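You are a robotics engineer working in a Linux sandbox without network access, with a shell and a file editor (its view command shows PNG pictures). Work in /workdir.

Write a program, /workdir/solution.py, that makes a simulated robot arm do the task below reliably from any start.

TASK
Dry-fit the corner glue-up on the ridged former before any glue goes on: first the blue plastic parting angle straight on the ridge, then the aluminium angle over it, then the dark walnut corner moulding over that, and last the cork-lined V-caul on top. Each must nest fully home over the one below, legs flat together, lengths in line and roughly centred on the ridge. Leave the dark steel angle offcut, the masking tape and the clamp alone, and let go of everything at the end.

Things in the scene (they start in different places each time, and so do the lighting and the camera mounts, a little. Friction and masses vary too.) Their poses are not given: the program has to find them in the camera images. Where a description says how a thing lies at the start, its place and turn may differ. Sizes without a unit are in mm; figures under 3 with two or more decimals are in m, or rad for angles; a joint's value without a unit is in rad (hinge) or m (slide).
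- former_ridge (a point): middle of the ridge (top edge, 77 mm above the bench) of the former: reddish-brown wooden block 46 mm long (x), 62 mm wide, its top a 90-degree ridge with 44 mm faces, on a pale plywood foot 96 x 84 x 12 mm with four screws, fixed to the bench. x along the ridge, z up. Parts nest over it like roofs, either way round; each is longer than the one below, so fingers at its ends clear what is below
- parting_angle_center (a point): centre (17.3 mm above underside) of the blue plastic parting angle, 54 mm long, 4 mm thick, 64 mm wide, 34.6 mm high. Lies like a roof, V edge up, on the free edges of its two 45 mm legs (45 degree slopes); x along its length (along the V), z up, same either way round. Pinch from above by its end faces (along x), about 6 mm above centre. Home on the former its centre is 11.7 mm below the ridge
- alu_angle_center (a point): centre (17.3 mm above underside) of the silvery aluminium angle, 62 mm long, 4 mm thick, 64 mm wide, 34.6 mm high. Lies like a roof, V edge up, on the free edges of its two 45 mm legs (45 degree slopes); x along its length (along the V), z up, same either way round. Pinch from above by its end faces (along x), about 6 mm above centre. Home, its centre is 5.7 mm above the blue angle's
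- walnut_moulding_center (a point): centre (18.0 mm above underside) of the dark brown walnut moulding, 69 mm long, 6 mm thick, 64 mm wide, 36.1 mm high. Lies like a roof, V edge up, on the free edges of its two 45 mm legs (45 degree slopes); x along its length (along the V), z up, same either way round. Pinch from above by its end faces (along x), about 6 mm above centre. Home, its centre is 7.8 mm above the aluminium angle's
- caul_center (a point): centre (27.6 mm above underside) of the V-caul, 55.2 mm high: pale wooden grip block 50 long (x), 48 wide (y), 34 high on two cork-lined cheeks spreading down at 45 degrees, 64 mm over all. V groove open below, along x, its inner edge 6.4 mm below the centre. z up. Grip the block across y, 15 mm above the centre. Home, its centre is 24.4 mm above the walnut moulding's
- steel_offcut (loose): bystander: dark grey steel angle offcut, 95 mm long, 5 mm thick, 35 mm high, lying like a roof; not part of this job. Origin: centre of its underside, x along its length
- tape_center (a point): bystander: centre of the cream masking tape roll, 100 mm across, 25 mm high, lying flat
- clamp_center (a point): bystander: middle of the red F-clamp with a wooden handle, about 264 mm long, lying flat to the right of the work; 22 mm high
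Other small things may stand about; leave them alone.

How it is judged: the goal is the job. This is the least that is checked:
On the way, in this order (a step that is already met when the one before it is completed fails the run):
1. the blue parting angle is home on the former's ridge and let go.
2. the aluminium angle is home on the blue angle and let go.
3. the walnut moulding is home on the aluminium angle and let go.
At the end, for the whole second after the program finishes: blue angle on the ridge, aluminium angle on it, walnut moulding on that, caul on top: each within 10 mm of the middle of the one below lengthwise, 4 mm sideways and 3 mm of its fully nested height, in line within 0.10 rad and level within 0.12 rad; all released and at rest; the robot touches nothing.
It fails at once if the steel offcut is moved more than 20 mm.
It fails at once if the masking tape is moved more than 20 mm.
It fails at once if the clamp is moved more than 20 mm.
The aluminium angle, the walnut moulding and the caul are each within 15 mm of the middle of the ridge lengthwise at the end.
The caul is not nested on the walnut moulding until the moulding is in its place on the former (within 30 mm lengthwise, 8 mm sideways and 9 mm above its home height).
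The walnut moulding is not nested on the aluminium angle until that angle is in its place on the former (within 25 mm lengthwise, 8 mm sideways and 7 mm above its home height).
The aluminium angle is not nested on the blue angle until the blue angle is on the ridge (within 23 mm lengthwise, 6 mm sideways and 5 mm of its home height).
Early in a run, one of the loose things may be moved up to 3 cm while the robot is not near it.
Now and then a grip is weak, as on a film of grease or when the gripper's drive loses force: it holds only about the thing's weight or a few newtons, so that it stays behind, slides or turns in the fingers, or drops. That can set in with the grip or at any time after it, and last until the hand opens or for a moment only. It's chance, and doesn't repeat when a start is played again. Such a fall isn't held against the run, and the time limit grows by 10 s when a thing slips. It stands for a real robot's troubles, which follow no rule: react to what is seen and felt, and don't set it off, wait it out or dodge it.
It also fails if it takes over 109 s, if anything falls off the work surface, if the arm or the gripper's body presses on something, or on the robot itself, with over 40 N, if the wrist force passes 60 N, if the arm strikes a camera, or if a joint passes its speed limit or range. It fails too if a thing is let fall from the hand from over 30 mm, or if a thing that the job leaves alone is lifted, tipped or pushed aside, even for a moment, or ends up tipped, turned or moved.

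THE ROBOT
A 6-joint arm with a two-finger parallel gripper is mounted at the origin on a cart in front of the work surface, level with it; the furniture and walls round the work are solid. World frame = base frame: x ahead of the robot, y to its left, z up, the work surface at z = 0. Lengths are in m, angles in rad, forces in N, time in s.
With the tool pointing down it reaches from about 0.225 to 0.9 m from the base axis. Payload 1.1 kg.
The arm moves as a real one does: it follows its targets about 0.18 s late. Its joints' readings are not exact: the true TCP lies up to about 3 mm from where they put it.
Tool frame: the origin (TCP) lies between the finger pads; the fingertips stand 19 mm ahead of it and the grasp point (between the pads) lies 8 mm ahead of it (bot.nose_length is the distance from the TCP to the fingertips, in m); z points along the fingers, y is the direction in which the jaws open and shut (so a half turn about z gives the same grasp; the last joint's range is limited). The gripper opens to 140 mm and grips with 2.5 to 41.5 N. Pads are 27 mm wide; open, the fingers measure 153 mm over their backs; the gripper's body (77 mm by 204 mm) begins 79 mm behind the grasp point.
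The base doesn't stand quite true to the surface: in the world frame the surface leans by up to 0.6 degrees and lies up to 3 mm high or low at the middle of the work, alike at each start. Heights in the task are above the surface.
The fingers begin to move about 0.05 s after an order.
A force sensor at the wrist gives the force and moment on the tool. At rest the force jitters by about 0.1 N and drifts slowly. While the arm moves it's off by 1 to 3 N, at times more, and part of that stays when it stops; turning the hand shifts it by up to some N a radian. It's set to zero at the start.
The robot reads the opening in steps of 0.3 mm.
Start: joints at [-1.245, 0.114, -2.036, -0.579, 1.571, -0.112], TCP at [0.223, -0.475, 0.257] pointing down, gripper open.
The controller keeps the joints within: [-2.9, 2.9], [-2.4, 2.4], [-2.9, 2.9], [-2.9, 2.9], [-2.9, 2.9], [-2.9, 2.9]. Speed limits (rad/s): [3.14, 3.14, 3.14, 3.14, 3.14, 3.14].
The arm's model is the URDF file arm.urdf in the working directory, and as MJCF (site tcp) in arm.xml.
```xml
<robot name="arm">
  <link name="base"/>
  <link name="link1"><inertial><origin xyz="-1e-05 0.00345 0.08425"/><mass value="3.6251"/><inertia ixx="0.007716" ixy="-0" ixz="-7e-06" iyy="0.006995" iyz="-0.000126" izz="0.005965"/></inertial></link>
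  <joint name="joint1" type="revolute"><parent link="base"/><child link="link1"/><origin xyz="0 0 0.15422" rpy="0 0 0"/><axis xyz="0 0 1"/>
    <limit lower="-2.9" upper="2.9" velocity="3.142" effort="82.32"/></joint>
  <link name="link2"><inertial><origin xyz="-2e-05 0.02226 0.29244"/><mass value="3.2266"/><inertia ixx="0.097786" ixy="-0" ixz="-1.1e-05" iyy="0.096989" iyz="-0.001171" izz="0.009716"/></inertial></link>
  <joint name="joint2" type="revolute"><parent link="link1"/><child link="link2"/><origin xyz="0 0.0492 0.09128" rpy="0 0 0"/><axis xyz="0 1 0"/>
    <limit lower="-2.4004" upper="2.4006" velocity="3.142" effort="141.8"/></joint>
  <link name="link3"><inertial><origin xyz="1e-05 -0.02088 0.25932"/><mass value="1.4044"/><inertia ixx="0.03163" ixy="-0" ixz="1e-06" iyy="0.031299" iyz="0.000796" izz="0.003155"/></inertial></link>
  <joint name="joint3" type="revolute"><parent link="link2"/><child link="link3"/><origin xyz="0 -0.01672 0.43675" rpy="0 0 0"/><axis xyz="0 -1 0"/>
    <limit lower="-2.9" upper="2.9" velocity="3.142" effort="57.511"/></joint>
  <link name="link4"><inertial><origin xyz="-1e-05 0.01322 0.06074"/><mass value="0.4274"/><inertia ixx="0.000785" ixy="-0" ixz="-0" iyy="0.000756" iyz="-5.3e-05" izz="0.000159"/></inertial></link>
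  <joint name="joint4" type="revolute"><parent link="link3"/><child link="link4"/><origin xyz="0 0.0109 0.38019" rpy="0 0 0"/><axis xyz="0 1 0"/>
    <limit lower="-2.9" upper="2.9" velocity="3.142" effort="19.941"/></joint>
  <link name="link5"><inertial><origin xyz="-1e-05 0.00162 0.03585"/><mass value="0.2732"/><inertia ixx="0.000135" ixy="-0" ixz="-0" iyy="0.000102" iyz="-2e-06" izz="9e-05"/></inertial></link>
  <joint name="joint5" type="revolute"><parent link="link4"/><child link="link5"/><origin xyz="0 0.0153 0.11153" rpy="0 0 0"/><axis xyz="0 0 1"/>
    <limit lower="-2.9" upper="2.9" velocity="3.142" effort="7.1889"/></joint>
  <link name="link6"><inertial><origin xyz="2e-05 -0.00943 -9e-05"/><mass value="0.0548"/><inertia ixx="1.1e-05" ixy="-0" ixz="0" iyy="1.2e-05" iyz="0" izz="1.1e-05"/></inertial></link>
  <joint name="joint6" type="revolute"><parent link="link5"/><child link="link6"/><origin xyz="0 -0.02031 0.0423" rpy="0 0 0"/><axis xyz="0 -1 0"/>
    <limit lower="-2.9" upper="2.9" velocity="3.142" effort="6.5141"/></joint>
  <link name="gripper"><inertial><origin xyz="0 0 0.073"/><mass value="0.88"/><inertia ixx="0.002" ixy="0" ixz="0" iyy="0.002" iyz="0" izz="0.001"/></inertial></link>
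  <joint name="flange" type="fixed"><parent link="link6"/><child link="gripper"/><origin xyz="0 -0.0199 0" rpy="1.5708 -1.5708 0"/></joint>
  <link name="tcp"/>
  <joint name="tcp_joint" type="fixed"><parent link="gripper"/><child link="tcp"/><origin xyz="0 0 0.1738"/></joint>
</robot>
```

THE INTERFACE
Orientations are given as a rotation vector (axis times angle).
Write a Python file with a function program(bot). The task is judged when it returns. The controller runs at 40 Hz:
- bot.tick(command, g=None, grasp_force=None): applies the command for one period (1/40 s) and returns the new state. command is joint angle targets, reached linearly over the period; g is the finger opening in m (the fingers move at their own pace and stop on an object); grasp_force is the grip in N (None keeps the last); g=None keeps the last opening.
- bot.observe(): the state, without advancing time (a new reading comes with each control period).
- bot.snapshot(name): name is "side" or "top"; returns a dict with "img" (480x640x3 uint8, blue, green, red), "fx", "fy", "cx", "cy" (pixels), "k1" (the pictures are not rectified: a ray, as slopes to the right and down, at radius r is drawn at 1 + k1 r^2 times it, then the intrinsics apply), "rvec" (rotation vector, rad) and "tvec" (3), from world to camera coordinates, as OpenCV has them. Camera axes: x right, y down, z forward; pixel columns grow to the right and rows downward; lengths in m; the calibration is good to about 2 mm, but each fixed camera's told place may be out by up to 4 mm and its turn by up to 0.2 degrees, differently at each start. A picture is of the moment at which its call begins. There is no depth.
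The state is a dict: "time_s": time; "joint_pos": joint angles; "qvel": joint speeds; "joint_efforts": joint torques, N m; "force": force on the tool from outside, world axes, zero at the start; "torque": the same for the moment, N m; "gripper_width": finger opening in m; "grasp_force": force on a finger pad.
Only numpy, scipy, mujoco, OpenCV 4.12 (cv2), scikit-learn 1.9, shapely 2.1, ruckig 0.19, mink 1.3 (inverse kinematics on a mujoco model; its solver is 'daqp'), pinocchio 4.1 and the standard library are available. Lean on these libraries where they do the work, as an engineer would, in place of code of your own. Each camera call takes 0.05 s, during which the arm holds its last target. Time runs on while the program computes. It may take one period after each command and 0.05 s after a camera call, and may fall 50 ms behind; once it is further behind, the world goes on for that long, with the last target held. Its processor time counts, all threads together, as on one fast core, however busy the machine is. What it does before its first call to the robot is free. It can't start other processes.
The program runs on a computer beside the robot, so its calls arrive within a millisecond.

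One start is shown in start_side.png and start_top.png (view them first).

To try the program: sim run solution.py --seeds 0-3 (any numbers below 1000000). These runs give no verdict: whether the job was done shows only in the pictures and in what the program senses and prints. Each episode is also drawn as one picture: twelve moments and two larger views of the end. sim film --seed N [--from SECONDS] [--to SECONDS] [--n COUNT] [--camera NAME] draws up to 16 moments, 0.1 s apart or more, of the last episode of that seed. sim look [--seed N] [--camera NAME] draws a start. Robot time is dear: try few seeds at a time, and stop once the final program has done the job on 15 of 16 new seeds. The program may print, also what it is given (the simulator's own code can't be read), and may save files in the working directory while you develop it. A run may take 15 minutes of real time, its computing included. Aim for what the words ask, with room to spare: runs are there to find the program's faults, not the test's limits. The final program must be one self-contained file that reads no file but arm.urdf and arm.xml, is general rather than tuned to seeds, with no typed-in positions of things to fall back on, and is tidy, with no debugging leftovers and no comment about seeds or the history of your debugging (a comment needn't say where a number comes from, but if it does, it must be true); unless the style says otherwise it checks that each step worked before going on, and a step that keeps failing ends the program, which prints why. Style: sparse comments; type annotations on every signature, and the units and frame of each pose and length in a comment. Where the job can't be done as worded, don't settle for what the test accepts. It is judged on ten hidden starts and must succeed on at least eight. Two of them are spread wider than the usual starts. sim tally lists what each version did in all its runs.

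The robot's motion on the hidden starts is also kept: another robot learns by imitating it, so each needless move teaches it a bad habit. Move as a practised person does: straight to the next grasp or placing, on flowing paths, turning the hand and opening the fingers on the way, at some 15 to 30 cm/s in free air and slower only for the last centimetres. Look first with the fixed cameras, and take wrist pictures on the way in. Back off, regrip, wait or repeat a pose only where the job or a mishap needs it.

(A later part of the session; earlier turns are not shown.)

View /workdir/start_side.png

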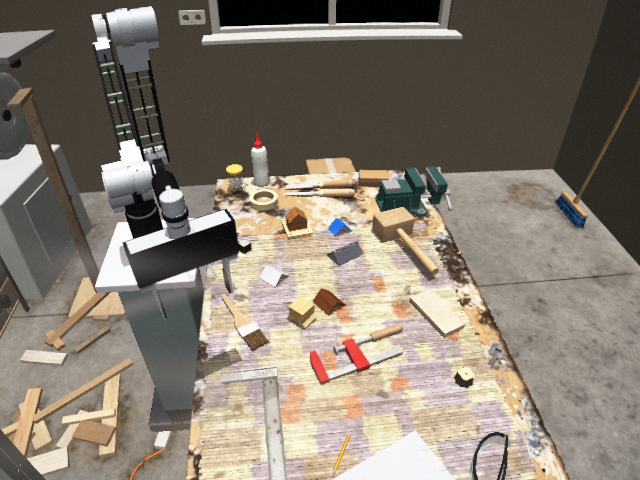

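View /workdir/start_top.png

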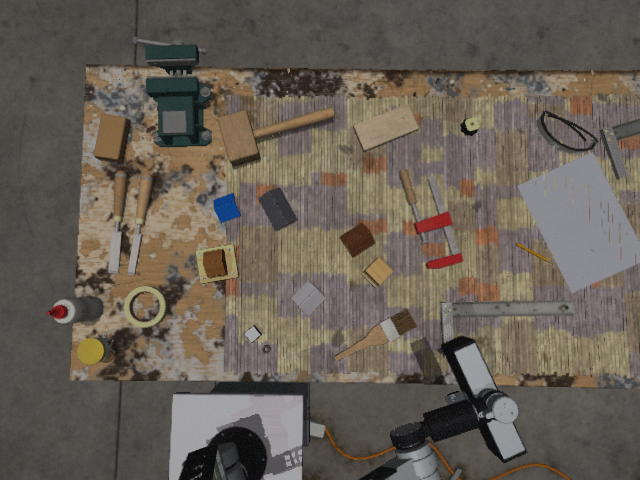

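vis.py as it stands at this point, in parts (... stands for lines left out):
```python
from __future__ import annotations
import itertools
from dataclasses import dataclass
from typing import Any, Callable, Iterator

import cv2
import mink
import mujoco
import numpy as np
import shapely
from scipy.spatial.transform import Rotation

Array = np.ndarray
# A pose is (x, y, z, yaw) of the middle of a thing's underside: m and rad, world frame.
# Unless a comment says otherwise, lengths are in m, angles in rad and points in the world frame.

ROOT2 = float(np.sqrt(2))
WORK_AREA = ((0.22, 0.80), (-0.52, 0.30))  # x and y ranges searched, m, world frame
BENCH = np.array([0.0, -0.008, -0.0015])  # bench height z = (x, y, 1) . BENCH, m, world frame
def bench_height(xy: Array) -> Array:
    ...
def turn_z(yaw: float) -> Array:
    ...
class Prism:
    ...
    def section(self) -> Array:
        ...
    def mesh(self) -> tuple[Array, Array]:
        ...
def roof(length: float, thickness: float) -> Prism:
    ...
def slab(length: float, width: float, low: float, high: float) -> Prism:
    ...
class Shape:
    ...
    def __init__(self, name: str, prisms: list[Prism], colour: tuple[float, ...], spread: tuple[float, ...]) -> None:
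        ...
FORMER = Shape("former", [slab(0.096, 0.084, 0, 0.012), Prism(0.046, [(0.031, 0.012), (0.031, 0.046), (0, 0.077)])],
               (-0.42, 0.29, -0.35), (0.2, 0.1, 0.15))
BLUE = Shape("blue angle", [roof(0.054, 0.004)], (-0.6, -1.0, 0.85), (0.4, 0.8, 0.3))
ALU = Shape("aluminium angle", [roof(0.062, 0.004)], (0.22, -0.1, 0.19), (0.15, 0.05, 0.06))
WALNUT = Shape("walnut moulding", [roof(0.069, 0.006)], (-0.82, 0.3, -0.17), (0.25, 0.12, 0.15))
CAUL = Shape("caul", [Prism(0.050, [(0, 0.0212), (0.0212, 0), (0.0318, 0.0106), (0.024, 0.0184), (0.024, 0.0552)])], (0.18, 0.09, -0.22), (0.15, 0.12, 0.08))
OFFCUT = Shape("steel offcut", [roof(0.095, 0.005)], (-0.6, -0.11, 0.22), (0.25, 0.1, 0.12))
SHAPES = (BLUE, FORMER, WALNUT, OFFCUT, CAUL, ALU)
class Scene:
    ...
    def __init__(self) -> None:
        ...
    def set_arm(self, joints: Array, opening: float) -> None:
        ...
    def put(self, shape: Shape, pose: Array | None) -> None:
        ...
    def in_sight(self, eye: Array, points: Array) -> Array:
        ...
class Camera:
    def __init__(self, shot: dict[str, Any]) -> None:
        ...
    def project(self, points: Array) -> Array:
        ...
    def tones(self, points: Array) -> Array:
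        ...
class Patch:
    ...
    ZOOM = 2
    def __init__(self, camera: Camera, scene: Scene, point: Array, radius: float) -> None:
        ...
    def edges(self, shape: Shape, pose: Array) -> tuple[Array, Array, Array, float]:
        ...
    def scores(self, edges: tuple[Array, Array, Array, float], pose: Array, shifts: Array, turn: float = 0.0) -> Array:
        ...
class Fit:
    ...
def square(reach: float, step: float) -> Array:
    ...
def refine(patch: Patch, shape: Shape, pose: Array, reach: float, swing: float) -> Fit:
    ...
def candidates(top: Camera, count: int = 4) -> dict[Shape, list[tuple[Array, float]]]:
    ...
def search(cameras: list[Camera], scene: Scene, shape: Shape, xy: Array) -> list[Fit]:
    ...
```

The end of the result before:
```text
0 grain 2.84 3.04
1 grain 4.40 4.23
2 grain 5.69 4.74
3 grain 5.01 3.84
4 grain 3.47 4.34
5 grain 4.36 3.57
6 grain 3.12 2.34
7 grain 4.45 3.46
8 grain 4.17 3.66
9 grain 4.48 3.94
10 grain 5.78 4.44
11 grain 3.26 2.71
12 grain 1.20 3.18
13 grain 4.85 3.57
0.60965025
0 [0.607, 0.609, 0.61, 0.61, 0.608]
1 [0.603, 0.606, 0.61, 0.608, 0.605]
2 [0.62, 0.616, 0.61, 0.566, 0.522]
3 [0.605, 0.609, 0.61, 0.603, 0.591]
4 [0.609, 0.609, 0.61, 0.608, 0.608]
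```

```bash
cd /workdir; python - <<'E'
s=open('vis.py').read()
s=s.replace('import shapely\n','import shapely\nimport ruckig\n')
s+='''

def along_grain(top: Camera, pose: Array) -> bool:
    """Whether the wood grain on top of the caul runs along the x of this pose."""
    grid = square(0.016, 0.002) @ turn_z(pose[3]).T + pose[:3] + (0, 0, CAUL.height)
    face = cv2.remap(top.image, np.float32(top.project(grid)).reshape(17, 17, 2), None, cv2.INTER_LINEAR)
    across, along = (np.diff(face.mean(axis), axis=0).var(0).sum() for axis in (0, 1))
    return bool(across > along)


def find(cameras: list[Camera], scene: Scene, shape: Shape, places: list[tuple[Array, float]]) -> list[Fit] | None:
    """The best fit of a shape among its candidate places, one for each camera, or None if none is good."""
    best, best_merit = None, 0.85
    for xy, misfit in places:
        fits = search(cameras, scene, shape, xy)
        merit = fits[0].score + fits[1].score - 0.04 * misfit
        if merit > best_merit:
            best, best_merit = fits, merit
        if best_merit > 1.1:
            break
    if best and shape is CAUL and not along_grain(cameras[0], best[0].pose):
        best = [refine(Patch(camera, scene, fit.pose[:3], 0.09), shape, fit.pose + (0, 0, 0, np.pi / 2), 0.005, 0.0)
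                for camera, fit in zip(cameras, best)]
    return best


# ---------------------------------------------------------------- arm
# A hand pose is (x, y, z, yaw) of the grasp point, tool down, jaws closing along yaw: m and rad, world frame.

PERIOD = 1 / 40  # s
GRASP_AHEAD = 0.008  # m from the TCP to the grasp point, tool z
FAST, NEAR, CREEP = 0.27, 0.12, 0.015  # m/s
GRIP = 20.0  # N


def wrap(angle: float, period: float = np.pi) -> float:
    return (angle + period / 2) % period - period / 2


class Stroke:
    """A jerk-limited straight move of the hand pose by `delta`; overlapping strokes add up to a curve."""

    def __init__(self, delta: Array, start: float, speed: float, accel: float = 1.0) -> None:
        self.delta, self.start = np.asarray(delta, float), start
        self.size = max(np.linalg.norm(self.delta[:3]), abs(self.delta[3]) * 0.16, 1e-6)
        request, self.path = ruckig.InputParameter(1), ruckig.Trajectory(1)
        request.target_position = [self.size]
        request.max_velocity, request.max_acceleration, request.max_jerk = [speed], [accel], [8.0]
        ruckig.Ruckig(1).calculate(request, self.path)
        self.duration = self.path.duration

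    @property
    def end(self) -> float:
        return self.start + self.duration

    def done(self, time: float) -> float:
        return self.path.at_time(min(max(time - self.start, 0.0), self.duration))[0][0] / self.size

    def time_to(self, distance: float) -> float:
        """Seconds the stroke takes over its first `distance` m."""
        times = np.arange(0, self.duration, PERIOD / 2)
        return next((t for t in times if self.done(self.start + t) * self.size >= distance), self.duration)


class Arm:
    def __init__(self, bot: Any) -> None:
        self.model = mujoco.MjModel.from_xml_path("arm.xml")
        self.solver, self.sensed = mink.Configuration(self.model), mink.Configuration(self.model)
        self.task = mink.FrameTask("tcp", "site", position_cost=1.0, orientation_cost=0.3)
        self.bot, self.state = bot, bot.observe()
        self.solver.update(self.state["joint_pos"])
        self.origin = np.zeros(4)
        self.origin = self.hand()
        self.strokes: list[Stroke] = []
        self.clock, self.opening = 0.0, self.state["gripper_width"]

    def hand(self) -> Array:
        """The hand pose as the joints read."""
        self.sensed.update(self.state["joint_pos"])
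        frame = self.sensed.get_transform_frame_to_world("tcp", "site").as_matrix()
        yaw = np.arctan2(frame[1, 1], frame[0, 1])
        return np.append(frame[:3, 3] + GRASP_AHEAD * frame[:3, 2], self.origin[3] + wrap(yaw - self.origin[3], 2 * np.pi))

    def target(self) -> Array:
        return self.origin + sum(s.delta * s.done(self.clock) for s in self.strokes)

    def goal(self) -> Array:
        return self.origin + sum(s.delta for s in self.strokes)

    def add(self, delta: Array, speed: float, start: float | None = None) -> Stroke:
        self.strokes.append(Stroke(delta, self.clock if start is None else max(start, self.clock), speed))
        return self.strokes[-1]

    def tick(self) -> None:
        self.clock += PERIOD
        self.origin = self.origin + sum(s.delta for s in self.strokes if s.end <= self.clock)
        self.strokes = [s for s in self.strokes if s.end > self.clock]
        pose = self.target()
        down = turn_z(pose[3]) @ np.array([[0, 1, 0], [1, 0, 0], [0, 0, -1.0]])
        self.task.set_target(mink.SE3.from_rotation_and_translation(mink.SO3.from_matrix(down), pose[:3] + (0, 0, GRASP_AHEAD)))
        for _ in range(2):
            self.solver.integrate_inplace(mink.solve_ik(self.solver, [self.task], 1.0, "daqp", damping=1e-8), 1.0)
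        self.state = self.bot.tick(self.solver.q, self.opening, GRIP)

    def run(self, until: float | None = None) -> None:
        while (self.strokes if until is None else self.clock < until):
            self.tick()

    def wait(self, seconds: float) -> None:
        self.run(self.clock + seconds)

    def travel(self, goal: Array, height: float, rise_first: float, sink_last: float) -> tuple[Stroke, Stroke]:
        start = self.goal()
        height = max(height, start[2], goal[2])
        up = self.add([0, 0, height - start[2], 0], FAST)
        across = self.add((goal - start) * (1, 1, 0, 1), FAST, up.start + up.time_to(rise_first))
        down = Stroke([0, 0, goal[2] - height, 0], 0.0, FAST)
        down.start = max(across.end - down.time_to(down.size - sink_last), up.end - 0.1)
        self.strokes.append(down)
        return across, down


def program(bot: Any) -> None:
    scene, arm = Scene(), Arm(bot)
    def look(name):
        arm.state = bot.observe()
        scene.set_arm(arm.state["joint_pos"], arm.state["gripper_width"])
        return Camera(bot.snapshot(name))
    cams = [look("top"), look("side")]
    C = candidates(cams[0]); F = {}
    for sh in SHAPES:
        F[sh] = find(cams, scene, sh, C[sh]); scene.put(sh, F[sh][0].pose)
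    gap = np.mean([f[1].pose - f[0].pose for f in F.values()], 0)
    S = {sh: (f[0].pose + gap + f[1].pose) / 2 for sh, f in F.items()}
    bias = 0.6 * gap
    for sh in SHAPES: scene.put(sh, S[sh])
    print('t', bot.observe()['time_s'], 'gap', gap * 1e3, 'former', S[FORMER])
    apex = 0.077
    for sh, inner, gz, w, gy in ((BLUE, .029, .0233, .054, 0), (ALU, .029, .0233, .062, 0), (WALNUT, .0276, .024, .069, 0), (CAUL, .0212, .0426, .048, np.pi / 2)):
        g = S[sh] - bias + (0, 0, gz, gy)
        g[3] = arm.goal()[3] + wrap(g[3] - arm.goal()[3])
        arm.opening = w + 0.024 if sh is BLUE else arm.opening
        across, down = arm.travel(g, 0.135, 0.03, 0.06)
        arm.run(across.start + .2); arm.opening = w + 0.024
        arm.run(down.start)
        cam = look("side")
        f = refine(Patch(cam, scene, S[sh][:3] + (0, 0, .02), .1), sh, S[sh], .035, .1)
        print(sh.name, 'recheck', (f.pose - S[sh]) * 1e3, f.score, f.share, F[sh][1].score)
        if np.linalg.norm((f.pose - S[sh])[:2]) > .003:
            arm.add(f.pose - S[sh], FAST); S[sh] = f.pose
        arm.run(); arm.wait(.15); arm.opening = 0.0; arm.wait(.6)
        h = arm.hand(); print(' grip', arm.state['gripper_width'], arm.state['grasp_force'], 'err', (h - arm.goal()) * 1e3)
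        dz = h[2] - S[sh][2]
        home = S[FORMER] + (0, 0, apex - inner, 0)
        g = home - bias + (0, 0, dz, gy)
        g[3] = arm.goal()[3] + wrap(g[3] - arm.goal()[3])
        g[2] += inner + 0.012
        arm.travel(g, g[2], 0.04, 0); arm.run()
        for k in range(3):
            cam = look("side"); h = arm.hand()
            p = h + bias - (0, 0, dz, gy)
            f = refine(Patch(cam, scene, p[:3] + (0, 0, .02), .07), sh, p, .012, 0)
            print(' held', (f.pose - p) * 1e3, f.score, f.share, 'lag', (h - arm.goal()) * 1e3)
            if k < 2: arm.wait(.15)
        c = (home - f.pose) * (1, 1, 0, 0) + (h - arm.goal()) * (1, 1, 0, 0)
        arm.add(c, FAST); arm.add([0, 0, -inner - .006, 0], .05); arm.run(); arm.wait(.1)
        f0 = arm.state['force'].copy()
        arm.add([0, 0, -.011, 0], .01)
        while arm.strokes and arm.state['force'][2] - f0[2] < 3: arm.tick()
        h = arm.hand(); print(' touch', arm.state['time_s'], (h[2] - dz - home[2]) * 1e3, arm.state['force'] - f0)
        arm.origin = arm.target(); arm.strokes = []
        arm.wait(.4); print(' held at', (arm.hand()[2] - dz - home[2]) * 1e3, (arm.goal()[2] - dz - home[2]) * 1e3, arm.state['force'] - f0, arm.hand())
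        arm.opening = w + .02; arm.wait(.4)
        cam = look("side")
        f = refine(Patch(cam, scene, home[:3] + (0, 0, .02), .07), sh, home, .008, 0.1)
        print(' placed', (f.pose - home) * 1e3, f.score, f.share)
        scene.put(sh, home)
        apex += sh.height - inner
    arm.travel(np.array([.3, -.4, .25, arm.goal()[3]]), .25, .05, 0); arm.run(); arm.wait(.2)
    look("top"); look("side")
'''
open('proto.py','w').write(s)
E
cat > tail.py <<'E'


import pickle as _pk, zlib as _z, time as _t
_program = program
np.set_printoptions(precision=2, suppress=True, linewidth=200)
class _Spy:
    def __init__(s, bot): s.b=bot; s.log=[]; s.shots=[]; s.nose_length=bot.nose_length
    def observe(s): return s.b.observe()
    def tick(s, q, g=None, grasp_force=None):
        st=s.b.tick(q,g,grasp_force); s.log.append((np.array(q),g,st)); return st
    def snapshot(s, n):
        st=s.b.observe(); r=s.b.snapshot(n); s.shots.append((n,st,r)); return r
def program(bot):
    s=_Spy(bot)
    try: _program(s)
    finally:
        tag=_z.crc32(s.shots[0][2]['tvec'].tobytes())
        _pk.dump((s.log,s.shots),open(f'data/r{tag}.pkl','wb')); print('tag',tag)
E
cat proto.py tail.py > dev.py; sim run dev.py --seeds 1
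```

```text
seed 1: ran (37.13 s, 0.33 s of it while the program computed)
  peaks (forces smoothed over 0.04 s; joint_speed as a share of its limit): {'wrist_N': 25.75, 'joint_speed': 0.66}
  printed:
    t 0.425 gap [ 5.35 -8.63  0.    0.  ] former [ 0.46  0.04 -0.    2.04]
    blue angle recheck [  0.    0.2   0.  -16. ] 0.8597363829612732 1.0 0.8557396531105042
     grip 0.053658 19.999945610761642 err [ 0.88 -0.39  1.25  0.45]
     held [-1.3  1.3  0.   0. ] 0.8654964566230774 0.4823529411764706 lag [ 0.07 -8.7  -0.2  36.6 ]
     held [-1.3  2.   0.   0. ] 0.8508820533752441 0.4588235294117647 lag [-0.5  -1.03 -0.09  3.94]
     held [-1.2  1.7  0.   0. ] 0.8535221219062805 0.4470588235294118 lag [-0.4  -0.53  0.02 -0.62]
     touch 7.55 0.961227146648487 [-0.21  0.46  4.35]
     held at 0.7324912422992171 -1.146446609406819 [-10.06  -0.3   20.65] [ 0.46  0.05  0.07 -4.24]
     placed [ 0.3 -0.2  0.   7. ] 0.8475052118301392 0.4
    aluminium angle recheck [-0.5 -0.2  0.   0. ] 0.6072969436645508 1.0 0.6075475215911865
     grip 0.061787999999999996 19.99936133623123 err [ 0.8  -0.51  1.44  0.07]
     held [-0.2 -0.1  0.   0. ] 0.7126486897468567 0.4772727272727273 lag [ 1.85 -9.12  0.15  7.24]
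     held [-0.5  1.4  0.   0. ] 0.6942203640937805 0.4772727272727273 lag [ 0.26 -1.54  0.12 -0.01]
     held [0. 1. 0. 0.] 0.7127605676651001 0.4772727272727273 lag [ 0.13 -0.72  0.11 -1.06]
     touch 16.825 0.5879358860765432 [-6.06 -0.64 10.54]
     held at 0.48543692839686514 -1.3964466094068402 [-12.89  -1.26  22.77] [ 0.46  0.05  0.08 -4.24]
     placed [ 1.   1.8  0.  13. ] 0.7466018199920654 0.3409090909090909
    walnut moulding recheck [ 0.  -0.2  0.   0. ] 0.8020714521408081 0.5769230769230769 0.8031700849533081
     grip 0.069105 19.999866461148486 err [ 0.89 -0.32  1.05 -0.04]
     held [0.2 0.8 0.  0. ] 0.7298094034194946 0.5106382978723404 lag [-0.36 -8.06 -0.45 46.97]
     held [-0.3  1.   0.   0. ] 0.7334163188934326 0.48936170212765956 lag [-0.91 -1.24 -0.37  3.14]
     held [-0.5  1.2  0.   0. ] 0.7312483191490173 0.4787234042553192 lag [-0.5  -0.57 -0.05 -0.62]
     touch 24.075 0.8359371490839138 [-2.64 -0.49  5.98]
     held at 0.49804601706648216 -1.1464466094063055 [-7.75  0.35 15.21] [ 0.46  0.05  0.08 -4.24]
     placed [ 1.8  1.5  0.  40. ] 0.6947937607765198 0.3191489361702128
    caul recheck [  0.3   0.    0.  -13. ] 0.6397777199745178 0.8582677165354331 0.6304065585136414
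     grip 0.048237999999999996 19.838817715644836 err [ 0.66 -0.21  1.14  0.02]
     held [-0.4  1.4  0.   0. ] 0.5871803760528564 0.5984251968503937 lag [ 4.75 -6.17  0.07 -9.27]
     held [0.7 0.4 0.  0. ] 0.5621729493141174 0.6062992125984252 lag [ 0.66 -0.88 -0.11 -1.42]
     held [ 1.2 -0.4  0.   0. ] 0.5735681056976318 0.5984251968503937 lag [ 0.2  -0.37 -0.15 -0.73]
     touch 32.05 1.0298428101250394 [-2.8  -0.56  4.17]
     held at 0.5715560983488854 -0.6464466094063398 [-12.55  -2.02  19.61] [ 0.46  0.05  0.12 -2.67]
     placed [-0.8  0.4  0.  16. ] 0.6926524639129639 0.6771653543307087
    tag 2228344114
seed 1 drawn, picture: /workdir/pics/film_15_1.png
1 run
```

View /workdir/pics/film_15_1.png

```bash
cd /workdir; python -c "import matplotlib" ; cat > an.py <<'E'
import pickle,sys,numpy as np,mujoco
np.set_printoptions(precision=2,suppress=True,linewidth=200)
log,shots=pickle.load(open(f'data/r{sys.argv[1]}.pkl','rb'))
m=mujoco.MjModel.from_xml_path('arm.xml');d=mujoco.MjData(m)
def fk(q): d.qpos[:]=q;mujoco.mj_kinematics(m,d);return d.site_xpos[0]*1e3-[0,0,8]
a,b=map(float,sys.argv[2:4]);k=int(sys.argv[4]) if len(sys.argv)>4 else 1
for q,g,s in log[::k]:
    if a<=s['time_s']<=b: print('%.3f'%s['time_s'],fk(q),fk(s['joint_pos'])-fk(q),'g %.1f %.1f %.1f'%(g*1e3,s['gripper_width']*1e3,s['grasp_force']),s['force'],s['torque'])
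E
python an.py 2228344114 2 8.6 2;  python an.py 2228344114 7.4 7.8
```

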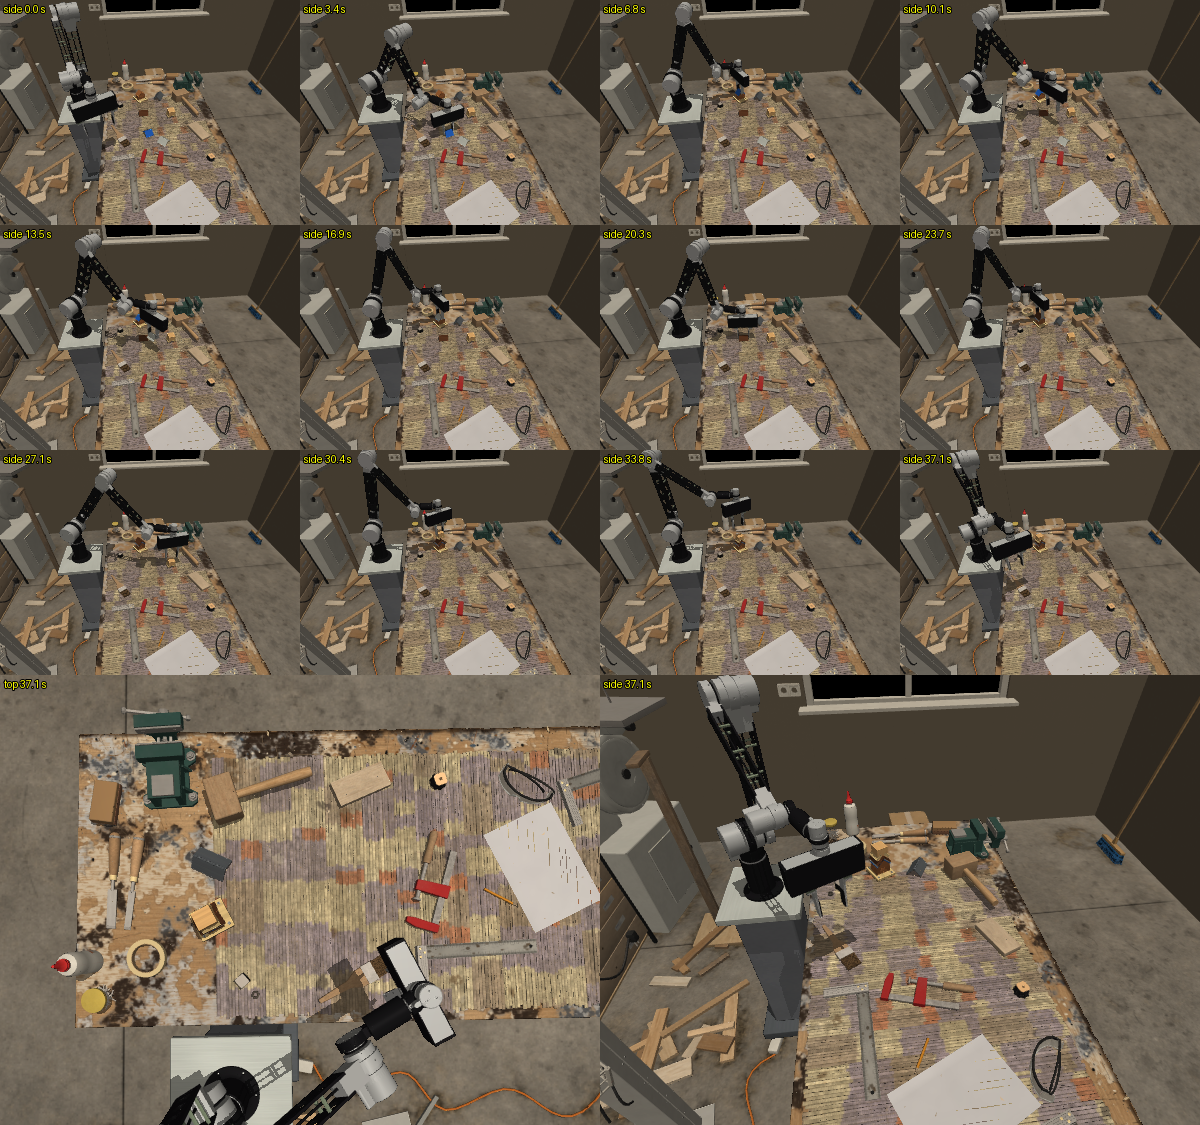

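```text
2.000 [ 481.31 -333.59   77.5 ] [-4.83 -4.31 46.73] g 78.0 78.0 0.0 [ 0.36  0.36 -0.32] [ 0.02 -0.04 -0.  ]
2.050 [ 481.31 -333.59   64.18] [-1.85 -2.6  46.48] g 78.0 78.0 0.0 [0.14 0.29 0.22] [ 0.01 -0.04 -0.  ]
2.100 [ 481.31 -333.59   51.87] [-0.17 -1.64 45.25] g 78.0 78.0 0.0 [-0.05  0.22  0.03] [ 0.   -0.01 -0.  ]
2.150 [ 481.31 -333.59   41.56] [ 0.68 -1.14 42.12] g 78.0 78.0 0.0 [ 0.03  0.98 -0.38] [-0.   -0.01  0.  ]
2.200 [ 481.31 -333.59   33.73] [ 0.99 -0.83 36.87] g 78.0 78.0 0.0 [ 0.42  0.39 -1.06] [-0. -0. -0.]
2.250 [ 481.31 -333.59   28.4 ] [ 0.95 -0.55 30.02] g 78.0 78.0 0.0 [ 0.68  0.27 -0.95] [-0.01 -0.01 -0.  ]
2.300 [ 481.31 -333.59   25.53] [ 0.71 -0.27 22.25] g 78.0 78.0 0.0 [ 0.35  0.14 -0.6 ] [-0.02  0.   -0.01]
2.350 [ 481.31 -333.59   24.54] [ 0.44 -0.03 14.68] g 78.0 78.0 0.0 [-0.19  0.09 -0.61] [ 0.    0.   -0.01]
2.400 [ 481.32 -333.59   24.42] [0.24 0.14 8.57] g 78.0 78.0 0.0 [-0.26 -0.45 -0.31] [-0.01 -0.   -0.01]
2.450 [ 481.32 -333.59   24.42] [0.18 0.19 4.7 ] g 78.0 78.0 0.0 [-0.36 -0.39 -0.68] [-0.01  0.02 -0.  ]
2.500 [ 481.32 -333.59   24.42] [0.29 0.1  2.77] g 78.0 78.0 0.0 [-0.37  0.02 -0.5 ] [ 0.01  0.   -0.01]
2.550 [ 481.32 -333.59   24.42] [ 0.52 -0.09  2.08] g 78.0 78.0 0.0 [-0.46 -0.06 -0.27] [-0.01  0.01 -0.01]
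2.600 [ 481.32 -333.59   24.42] [ 0.72 -0.27  1.93] g 0.0 78.0 0.0 [-0.44 -0.08 -0.23] [-0.01 -0.   -0.01]
2.650 [ 481.32 -333.59   24.42] [ 0.84 -0.36  1.9 ] g 0.0 76.4 0.0 [-0.43  0.05  0.17] [-0.01 -0.   -0.01]
2.700 [ 481.32 -333.59   24.42] [ 0.84 -0.36  1.79] g 0.0 69.1 0.0 [-0.48 -0.06  0.13] [-0.01  0.   -0.02]
2.750 [ 481.31 -333.59   24.42] [ 0.76 -0.3   1.58] g 0.0 59.6 0.0 [-0.31 -0.15  0.03] [-0. -0.  0.]
2.800 [ 481.32 -333.59   24.42] [ 0.71 -0.23  1.37] g 0.0 53.7 20.0 [-0.66  0.33  1.28] [ 0.03  0.04 -0.  ]
2.850 [ 481.32 -333.59   24.42] [ 0.76 -0.29  1.34] g 0.0 53.7 20.0 [-0.76  0.39  2.47] [ 0.09  0.1  -0.01]
2.900 [ 481.32 -333.59   24.42] [ 0.8  -0.32  1.32] g 0.0 53.7 20.0 [-1.12  0.49  3.08] [ 0.12  0.15 -0.01]
2.950 [ 481.32 -333.59   24.42] [ 0.82 -0.34  1.3 ] g 0.0 53.7 20.0 [-1.24  0.64  4.01] [ 0.12  0.17 -0.01]
3.000 [ 481.32 -333.59   24.42] [ 0.83 -0.35  1.28] g 0.0 53.7 20.0 [-1.67  0.77  5.16] [ 0.15  0.19 -0.01]
3.050 [ 481.32 -333.59   24.42] [ 0.85 -0.36  1.26] g 0.0 53.7 20.0 [-1.53  0.86  5.91] [ 0.16  0.23 -0.01]
3.100 [ 481.31 -333.59   24.42] [ 0.86 -0.37  1.25] g 0.0 53.7 20.0 [-1.69  0.97  6.09] [ 0.19  0.22 -0.01]
3.150 [ 481.32 -333.59   24.42] [ 0.86 -0.37  1.25] g 0.0 53.7 20.0 [-1.47  0.9   6.01] [ 0.18  0.22 -0.01]
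3.200 [ 481.32 -333.59   24.42] [ 0.86 -0.37  1.25] g 0.0 53.7 20.0 [-1.47  1.05  6.02] [ 0.2   0.23 -0.01]
3.250 [ 481.31 -333.59   24.59] [ 0.86 -0.37  1.09] g 0.0 53.7 20.0 [-1.36  0.98  5.91] [ 0.19  0.22 -0.01]
3.300 [ 481.31 -333.59   25.76] [ 0.86 -0.37 -0.08] g 0.0 53.7 20.0 [-1.77  0.67  6.04] [ 0.2   0.22 -0.01]
3.350 [ 481.31 -333.59   28.9 ] [ 0.86 -0.37 -3.22] g 0.0 53.7 20.0 [-1.57  0.69  6.11] [ 0.2   0.2  -0.01]
3.400 [ 481.31 -333.59   34.53] [ 0.82 -0.34 -8.77] g 0.0 53.7 20.0 [ 0.08 -0.39  2.04] [-0.05 -0.1  -0.01]
3.450 [ 481.31 -333.59   42.65] [  0.08   0.29 -16.56] g 0.0 53.7 20.0 [-0.41  0.08 -0.77] [-0.01  0.01  0.  ]
3.500 [ 481.31 -333.59   52.98] [ -0.81   1.04 -24.92] g 0.0 53.7 20.0 [-0.51  0.18 -2.03] [0.01 0.01 0.  ]
3.550 [ 481.31 -333.59   64.6 ] [ -1.17   1.34 -31.74] g 0.0 53.7 20.0 [-0.24  0.09 -1.81] [-0.01 -0.01  0.01]
3.600 [ 481.31 -333.42   76.5 ] [ -1.43   1.41 -36.38] g 0.0 53.7 20.0 [-0.37 -0.36 -2.14] [0. 0. 0.]
3.650 [ 481.24 -332.26   87.7 ] [ -1.48   0.34 -38.37] g 0.0 53.7 20.0 [-0.49 -0.03 -1.96] [ 0.  0. -0.]
3.700 [ 481.06 -329.11   97.18] [ -1.13  -2.94 -37.17] g 0.0 53.7 20.0 [-0.46 -0.52 -1.53] [ 0.01 -0.01 -0.  ]
3.750 [ 480.74 -323.5   104.24] [ -0.62  -8.58 -32.92] g 0.0 53.7 20.0 [ 0.77 -0.43 -0.53] [-0.03 -0.01 -0.  ]
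3.800 [ 480.28 -315.39  108.81] [  0.03 -15.68 -26.51] g 0.0 53.7 20.0 [ 0.32 -0.93  0.  ] [-0.06  0.    0.  ]
3.850 [ 479.68 -304.82  111.  ] [  1.05 -23.72 -18.76] g 0.0 53.7 20.0 [-0.05 -0.77 -0.21] [-0.08  0.01 -0.  ]
3.900 [ 478.97 -292.36  111.62] [  2.12 -31.58 -11.24] g 0.0 53.7 20.0 [-1.12 -1.26  0.22] [-0.08 -0.02 -0.01]
3.950 [ 478.21 -279.    111.65] [  2.75 -37.71  -5.66] g 0.0 53.7 20.0 [-1.74 -1.67 -1.14] [-0.06 -0.01 -0.  ]
4.000 [ 477.44 -265.52  111.65] [  2.97 -41.57  -2.41] g 0.0 53.7 20.0 [-0.99 -0.93 -0.2 ] [-0.06 -0.02  0.  ]
4.050 [ 476.67 -252.04  111.65] [  2.64 -43.39  -1.13] g 0.0 53.7 20.0 [-1.03 -0.23  0.09] [-0.04  0.02 -0.01]
4.100 [ 475.9  -238.57  111.65] [  2.43 -44.27  -0.63] g 0.0 53.7 20.0 [-1.78 -0.74 -0.44] [-0.02  0.02 -0.02]
4.150 [ 475.14 -225.09  111.65] [  2.36 -44.72  -0.42] g 0.0 53.7 20.0 [-1.18 -1.32  0.12] [-0.02  0.02 -0.02]
4.200 [ 474.37 -211.61  111.65] [  2.34 -44.91  -0.35] g 0.0 53.7 20.0 [-2.03 -1.35 -0.32] [-0.01  0.02 -0.01]
4.250 [ 473.6  -198.13  111.65] [  2.35 -44.99  -0.31] g 0.0 53.7 20.0 [-2.09 -1.88 -0.8 ] [-0.01  0.03 -0.04]
4.300 [ 472.83 -184.65  111.65] [  2.37 -45.03  -0.28] g 0.0 53.7 20.0 [-1.47 -0.97 -0.6 ] [-0.    0.02 -0.03]
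4.350 [ 472.07 -171.17  111.65] [  2.4  -45.05  -0.26] g 0.0 53.7 20.0 [-1.98 -1.28  0.27] [ 0.01  0.03 -0.04]
4.400 [ 471.3  -157.7   111.65] [  2.42 -45.06  -0.24] g 0.0 53.7 20.0 [-3.02 -0.67  0.81] [-0.01  0.01 -0.04]
4.450 [ 470.53 -144.22  111.65] [  2.44 -45.07  -0.23] g 0.0 53.7 20.0 [-3.42 -1.16  0.18] [ 0.    0.   -0.03]
4.500 [ 469.76 -130.74  111.65] [  2.46 -45.08  -0.22] g 0.0 53.7 20.0 [-3.32 -0.49  0.43] [-0.03  0.02 -0.03]
4.550 [ 469.   -117.26  111.65] [  2.48 -45.09  -0.21] g 0.0 53.7 20.0 [-2.27 -0.84  0.43] [-0.01  0.02 -0.04]
4.600 [ 468.23 -103.78  111.65] [  2.49 -45.11  -0.2 ] g 0.0 53.7 20.0 [-2.96 -1.43  0.38] [-0.02  0.02 -0.05]
4.650 [467.46 -90.31 111.65] [  2.51 -45.12  -0.19] g 0.0 53.7 20.0 [-3.2  -1.69 -0.15] [-0.01  0.03 -0.04]
4.700 [466.69 -76.83 111.65] [  2.52 -45.14  -0.19] g 0.0 53.7 20.0 [-3.73 -1.91 -1.22] [-0.01  0.03 -0.04]
4.750 [465.93 -63.35 111.65] [  2.53 -45.16  -0.18] g 0.0 53.7 20.0 [-4.2  -0.69  0.19] [-0.01  0.03 -0.06]
4.800 [465.16 -49.87 111.65] [  2.55 -45.18  -0.18] g 0.0 53.7 20.0 [-4.96 -0.73  0.1 ] [-0.01  0.02 -0.05]
4.850 [464.39 -36.39 111.65] [  2.56 -45.2   -0.18] g 0.0 53.7 20.0 [-4.64 -0.51 -0.16] [-0.01  0.04 -0.04]
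4.900 [463.62 -22.91 111.65] [  2.58 -45.22  -0.17] g 0.0 53.7 20.0 [-5.61 -0.28 -0.48] [-0.01  0.04 -0.05]
4.950 [462.86  -9.44 111.65] [  2.59 -45.25  -0.17] g 0.0 53.7 20.0 [-6.46 -1.2  -0.78] [ 0.01  0.04 -0.06]
5.000 [462.09   4.01 111.65] [  2.6  -45.23  -0.17] g 0.0 53.7 20.0 [-6.67 -0.88  0.29] [-0.    0.04 -0.03]
5.050 [461.36  16.84 111.65] [  2.58 -44.62  -0.17] g 0.0 53.7 20.0 [-7.2  -0.39 -0.55] [-0.    0.04 -0.04]
5.100 [460.72  28.09 111.65] [  2.46 -42.47  -0.17] g 0.0 53.7 20.0 [-6.23  0.71 -0.6 ] [ 0.    0.04 -0.05]
5.150 [460.22  36.96 111.65] [  2.21 -38.24  -0.17] g 0.0 53.7 20.0 [-6.55  0.02 -0.01] [ 0.03  0.05 -0.05]
5.200 [459.85  43.34 111.65] [  1.82 -32.32  -0.17] g 0.0 53.7 20.0 [-7.02  1.09 -0.26] [ 0.04  0.05 -0.05]
5.250 [459.63  47.23 111.65] [  1.34 -25.29  -0.18] g 0.0 53.7 20.0 [-7.06  1.77 -1.56] [ 0.07  0.04 -0.05]
5.300 [459.54  48.89 111.65] [  0.81 -17.89  -0.2 ] g 0.0 53.7 20.0 [-7.36  1.03 -0.09] [ 0.07  0.05 -0.04]
5.350 [459.52  49.26 111.65] [  0.32 -11.34  -0.19] g 0.0 53.7 20.0 [-7.24  0.74 -0.34] [ 0.08  0.05 -0.05]
5.450 [459.52  49.26 111.65] [-0.38 -3.64 -0.2 ] g 0.0 53.7 20.0 [-7.21  1.21 -0.58] [ 0.05  0.06 -0.05]
5.500 [459.52  49.26 111.65] [-0.53 -2.03 -0.19] g 0.0 53.7 20.0 [-7.33  0.93 -0.53] [ 0.02  0.05 -0.03]
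5.550 [459.52  49.26 111.65] [-0.51 -1.25 -0.11] g 0.0 53.7 20.0 [-7.01  1.06 -0.33] [ 0.02  0.04 -0.05]
5.650 [459.52  49.26 111.65] [-0.46 -0.73 -0.04] g 0.0 53.7 20.0 [-7.45  0.97 -0.65] [ 0.01  0.05 -0.04]
5.700 [459.52  49.26 111.65] [-0.43 -0.64 -0.01] g 0.0 53.7 20.0 [-7.41  0.89 -0.47] [ 0.01  0.06 -0.04]
5.750 [459.52  49.26 111.65] [-0.41 -0.57  0.01] g 0.0 53.7 20.0 [-7.32  1.09 -0.4 ] [ 0.    0.04 -0.04]
5.850 [459.53  49.25 111.63] [-0.39 -0.41  0.06] g 0.0 53.7 20.0 [-7.43  0.89 -0.36] [ 0.01  0.06 -0.03]
5.900 [459.82  48.84 111.09] [-0.67  0.08  0.61] g 0.0 53.7 20.0 [-7.45  0.96 -0.33] [ 0.01  0.07 -0.03]
5.950 [460.39  48.03 109.31] [-1.21  0.92  2.37] g 0.0 53.7 20.0 [-7.66  1.06 -0.43] [ 0.01  0.06 -0.04]
6.000 [460.7   47.59 106.86] [-1.36  1.36  4.58] g 0.0 53.7 20.0 [-8.12  0.59 -0.08] [-0.    0.08 -0.04]
6.050 [460.71  47.56 104.36] [-0.95  1.38  6.38] g 0.0 53.7 20.0 [-7.14  0.81  0.13] [ 0.01  0.05 -0.05]
6.100 [460.71  47.56 101.86] [-0.42  1.29  7.52] g 0.0 53.7 20.0 [-7.49  1.22 -0.17] [ 0.02  0.06 -0.03]
6.150 [460.71  47.56  99.36] [0.23 1.11 8.21] g 0.0 53.7 20.0 [-7.35  1.14 -0.34] [ 0.    0.05 -0.05]
6.200 [460.71  47.56  96.86] [0.77 0.91 8.58] g 0.0 53.7 20.0 [-7.49  1.43 -0.01] [ 0.    0.03 -0.04]
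6.250 [460.71  47.56  94.36] [0.85 0.73 8.58] g 0.0 53.7 20.0 [-7.24  1.41  0.06] [ 0.02  0.04 -0.05]
6.300 [460.71  47.56  91.86] [0.65 0.58 8.4 ] g 0.0 53.7 20.0 [-7.15  1.   -0.65] [ 0.    0.04 -0.04]
6.350 [460.71  47.56  89.36] [0.43 0.46 8.24] g 0.0 53.7 20.0 [-7.6   0.75 -0.75] [ 0.01  0.05 -0.04]
6.400 [460.71  47.56  86.86] [0.28 0.35 8.15] g 0.0 53.7 20.0 [-7.4   1.36 -0.02] [ 0.    0.07 -0.04]
6.450 [460.71  47.56  84.36] [0.2  0.26 8.12] g 0.0 53.7 20.0 [-7.01  0.95 -0.54] [ 0.01  0.06 -0.02]
6.500 [460.71  47.56  81.86] [0.16 0.19 8.12] g 0.0 53.7 20.0 [-7.05  0.64 -0.49] [ 0.01  0.05 -0.03]
6.550 [460.71  47.56  79.38] [0.13 0.13 8.11] g 0.0 53.7 20.0 [-7.15  1.55 -0.16] [ 0.01  0.06 -0.05]
6.600 [460.71  47.56  77.42] [0.12 0.09 7.59] g 0.0 53.7 20.0 [-7.18  1.07 -0.59] [ 0.    0.06 -0.04]
6.650 [460.71  47.56  76.7 ] [0.09 0.06 5.84] g 0.0 53.7 20.0 [-7.25  0.93 -0.32] [ 0.01  0.04 -0.04]
6.700 [460.72  47.56  76.65] [-0.03  0.03  3.58] g 0.0 53.7 20.0 [-7.86  0.3  -0.28] [ 0.01  0.06 -0.04]
6.750 [460.72  47.56  76.65] [-0.21  0.01  1.76] g 0.0 53.7 20.0 [-7.11  0.96 -0.55] [ 0.    0.06 -0.04]
6.800 [460.72  47.56  76.65] [-0.3  -0.    0.68] g 0.0 53.7 20.0 [-7.27  1.16 -1.02] [ 0.    0.06 -0.03]
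6.850 [460.71  47.56  76.5 ] [-0.23 -0.01  0.4 ] g 0.0 53.7 20.0 [-7.22  1.26 -0.57] [ 0.    0.06 -0.05]
6.900 [460.71  47.56  76.01] [-0.06 -0.01  0.83] g 0.0 53.7 20.0 [-7.21  1.11 -0.53] [-0.    0.04 -0.05]
6.950 [460.71  47.56  75.51] [ 0.11 -0.01  1.35] g 0.0 53.7 20.0 [-7.19  1.26 -0.32] [ 0.02  0.06 -0.04]
7.000 [460.71  47.56  75.01] [ 0.23 -0.02  1.74] g 0.0 53.7 20.0 [-7.02  1.11 -0.19] [ 0.01  0.05 -0.03]
7.050 [460.71  47.56  74.51] [ 0.26 -0.02  1.92] g 0.0 53.7 20.0 [-6.86  0.86 -0.52] [ 0.01  0.05 -0.04]
7.100 [460.71  47.56  74.01] [ 0.22 -0.01  1.94] g 0.0 53.7 20.0 [-7.32  0.91 -0.31] [ 0.    0.05 -0.03]
7.150 [460.71  47.56  73.51] [ 0.16 -0.01  1.88] g 0.0 53.7 20.0 [-7.32  1.14 -0.22] [ 0.01  0.06 -0.03]
7.200 [460.71  47.56  73.01] [ 0.1  -0.01  1.81] g 0.0 53.7 20.0 [-7.51  0.84 -0.43] [ 0.01  0.04 -0.05]
7.250 [460.71  47.56  72.51] [ 0.06 -0.01  1.75] g 0.0 53.7 20.0 [-7.54  0.88 -0.4 ] [ 0.    0.05 -0.04]
7.300 [460.71  47.56  72.01] [ 0.04 -0.01  1.71] g 0.0 53.7 20.0 [-7.44  0.72 -0.6 ] [ 0.01  0.06 -0.05]
7.350 [460.71  47.56  71.51] [ 0.03 -0.01  1.68] g 0.0 53.7 20.0 [-7.61  0.67 -0.26] [-0.    0.05 -0.03]
7.400 [460.71  47.56  71.01] [ 0.02 -0.01  1.66] g 0.0 53.7 20.0 [-7.21  0.77 -0.28] [ 0.01  0.04 -0.03]
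7.450 [460.71  47.56  70.51] [ 0.04 -0.    1.67] g 0.0 53.7 20.0 [-7.17  1.2   0.39] [ 0.03 -0.04 -0.01]
7.500 [460.71  47.56  70.01] [ 0.34 -0.    1.89] g 0.0 53.7 20.0 [-6.89  1.49  1.02] [ 0.07 -0.08 -0.02]
7.550 [460.71  47.56  69.51] [ 0.6  -0.01  2.11] g 0.0 53.7 20.0 [-7.48  1.62  3.33] [ 0.07  0.09 -0.03]
7.600 [460.72  47.56  69.51] [ 0.73 -0.03  1.97] g 0.0 53.7 20.0 [-12.89   1.68  11.59] [-0.07  1.12 -0.12]
7.650 [460.72  47.56  69.51] [ 0.76 -0.06  1.92] g 0.0 53.7 20.0 [-16.21   1.5   17.47] [-0.08  1.86 -0.11]
7.700 [460.72  47.56  69.51] [ 0.77 -0.06  1.9 ] g 0.0 53.7 20.0 [-15.95   1.06  17.89] [-0.03  1.92 -0.  ]
7.750 [460.72  47.56  69.51] [ 0.77 -0.07  1.88] g 0.0 53.7 20.0 [-17.4    0.79  19.88] [-0.07  2.17 -0.  ]
7.800 [460.72  47.56  69.51] [ 0.77 -0.07  1.88] g 0.0 53.7 20.0 [-17.18   0.96  19.58] [-0.07  2.12 -0.  ]
7.850 [460.72  47.56  69.51] [ 0.78 -0.07  1.88] g 0.0 53.7 20.0 [-17.34   1.01  19.62] [-0.08  2.16  0.  ]
7.900 [460.72  47.56  69.51] [ 0.77 -0.07  1.88] g 0.0 53.7 20.0 [-17.3    0.91  19.63] [-0.08  2.16  0.01]
7.950 [460.72  47.56  69.51] [ 0.78 -0.07  1.88] g 0.0 53.7 20.0 [-17.33   0.86  19.63] [-0.07  2.17  0.01]
8.000 [460.72  47.56  69.51] [ 0.77 -0.07  1.88] g 74.0 53.7 20.0 [-17.33   0.99  19.84] [-0.09  2.18  0.01]
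8.050 [460.72  47.56  69.51] [ 0.48 -0.05  1.2 ] g 74.0 58.5 0.0 [-7.26  1.86  0.17] [ 0.05  0.04 -0.04]
8.100 [460.72  47.56  69.51] [ 0.22 -0.08  0.53] g 74.0 66.9 0.0 [-7.32  0.8   0.22] [-0.01  0.04 -0.03]
8.150 [460.72  47.56  69.51] [ 0.06 -0.07  0.12] g 74.0 71.5 0.0 [-7.24  1.03  0.15] [ 0.02  0.07 -0.04]
8.200 [460.72  47.56  69.51] [-0.03 -0.06 -0.08] g 74.0 73.2 0.0 [-7.1   1.37 -0.02] [ 0.    0.06 -0.03]
8.250 [460.72  47.56  69.51] [-0.14 -0.06 -0.2 ] g 74.0 73.7 0.0 [-7.37  1.1  -0.  ] [ 0.01  0.06 -0.05]
8.300 [460.72  47.56  69.51] [-0.18 -0.06 -0.23] g 74.0 74.0 0.0 [-7.34  1.06  0.24] [ 0.02  0.06 -0.04]
8.350 [460.72  47.56  69.51] [-0.21 -0.06 -0.26] g 74.0 74.0 0.0 [-7.31  1.    0.13] [ 0.01  0.07 -0.03]
8.450 [460.71  47.56  69.67] [-0.26 -0.05 -0.46] g 74.0 74.0 0.0 [-7.21  1.16  0.  ] [ 0.01  0.04 -0.04]
8.500 [460.71  47.56  70.84] [-0.29 -0.05 -1.65] g 74.0 74.0 0.0 [-7.04  1.1   0.22] [ 0.    0.05 -0.05]
8.550 [460.71  47.56  73.99] [-0.41 -0.05 -4.88] g 74.0 74.0 0.0 [-7.28  1.2   0.37] [-0.    0.04 -0.04]
8.600 [460.71  47.56  79.61] [ -0.86  -0.04 -10.51] g 74.0 74.0 0.0 [-7.41  1.41 -0.4 ] [ 0.01  0.04 -0.04]
7.400 [460.71  47.56  71.01] [ 0.02 -0.01  1.66] g 0.0 53.7 20.0 [-7.21  0.77 -0.28] [ 0.01  0.04 -0.03]
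7.425 [460.71  47.56  70.76] [ 0.02 -0.01  1.66] g 0.0 53.7 20.0 [-7.56  0.81 -0.34] [ 0.01  0.05 -0.03]
7.450 [460.71  47.56  70.51] [ 0.04 -0.    1.67] g 0.0 53.7 20.0 [-7.17  1.2   0.39] [ 0.03 -0.04 -0.01]
7.475 [460.71  47.56  70.26] [ 0.19 -0.01  1.78] g 0.0 53.7 20.0 [-6.94  1.27  0.79] [ 0.06 -0.05 -0.02]
7.500 [460.71  47.56  70.01] [ 0.34 -0.    1.89] g 0.0 53.7 20.0 [-6.89  1.49  1.02] [ 0.07 -0.08 -0.02]
7.525 [460.71  47.56  69.76] [0.47 0.   1.99] g 0.0 53.7 20.0 [-6.79  1.53  1.09] [ 0.09 -0.12 -0.01]
7.550 [460.71  47.56  69.51] [ 0.6  -0.01  2.11] g 0.0 53.7 20.0 [-7.48  1.62  3.33] [ 0.07  0.09 -0.03]
7.575 [460.72  47.56  69.51] [ 0.7  -0.02  2.02] g 0.0 53.7 20.0 [-11.98   1.78  10.38] [-0.03  1.   -0.12]
7.600 [460.72  47.56  69.51] [ 0.73 -0.03  1.97] g 0.0 53.7 20.0 [-12.89   1.68  11.59] [-0.07  1.12 -0.12]
7.625 [460.72  47.56  69.51] [ 0.75 -0.04  1.94] g 0.0 53.7 20.0 [-15.16   1.81  15.29] [-0.09  1.63 -0.14]
7.650 [460.72  47.56  69.51] [ 0.76 -0.06  1.92] g 0.0 53.7 20.0 [-16.21   1.5   17.47] [-0.08  1.86 -0.11]
7.675 [460.72  47.56  69.51] [ 0.76 -0.06  1.92] g 0.0 53.7 20.0 [-16.62   1.5   18.24] [-0.09  1.95 -0.11]
7.700 [460.72  47.56  69.51] [ 0.77 -0.06  1.9 ] g 0.0 53.7 20.0 [-15.95   1.06  17.89] [-0.03  1.92 -0.  ]
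7.725 [460.72  47.56  69.51] [ 0.77 -0.07  1.88] g 0.0 53.7 20.0 [-16.93   1.04  19.15] [-0.07  2.09 -0.  ]
7.750 [460.72  47.56  69.51] [ 0.77 -0.07  1.88] g 0.0 53.7 20.0 [-17.4    0.79  19.88] [-0.07  2.17 -0.  ]
7.775 [460.72  47.56  69.51] [ 0.77 -0.07  1.88] g 0.0 53.7 20.0 [-17.09   1.04  19.47] [-0.08  2.12 -0.  ]
7.800 [460.72  47.56  69.51] [ 0.77 -0.07  1.88] g 0.0 53.7 20.0 [-17.18   0.96  19.58] [-0.07  2.12 -0.  ]
Traceback (most recent call last):
  File "<string>", line 1, in <module>
    import matplotlib
ModuleNotFoundError: No module named 'matplotlib'
```

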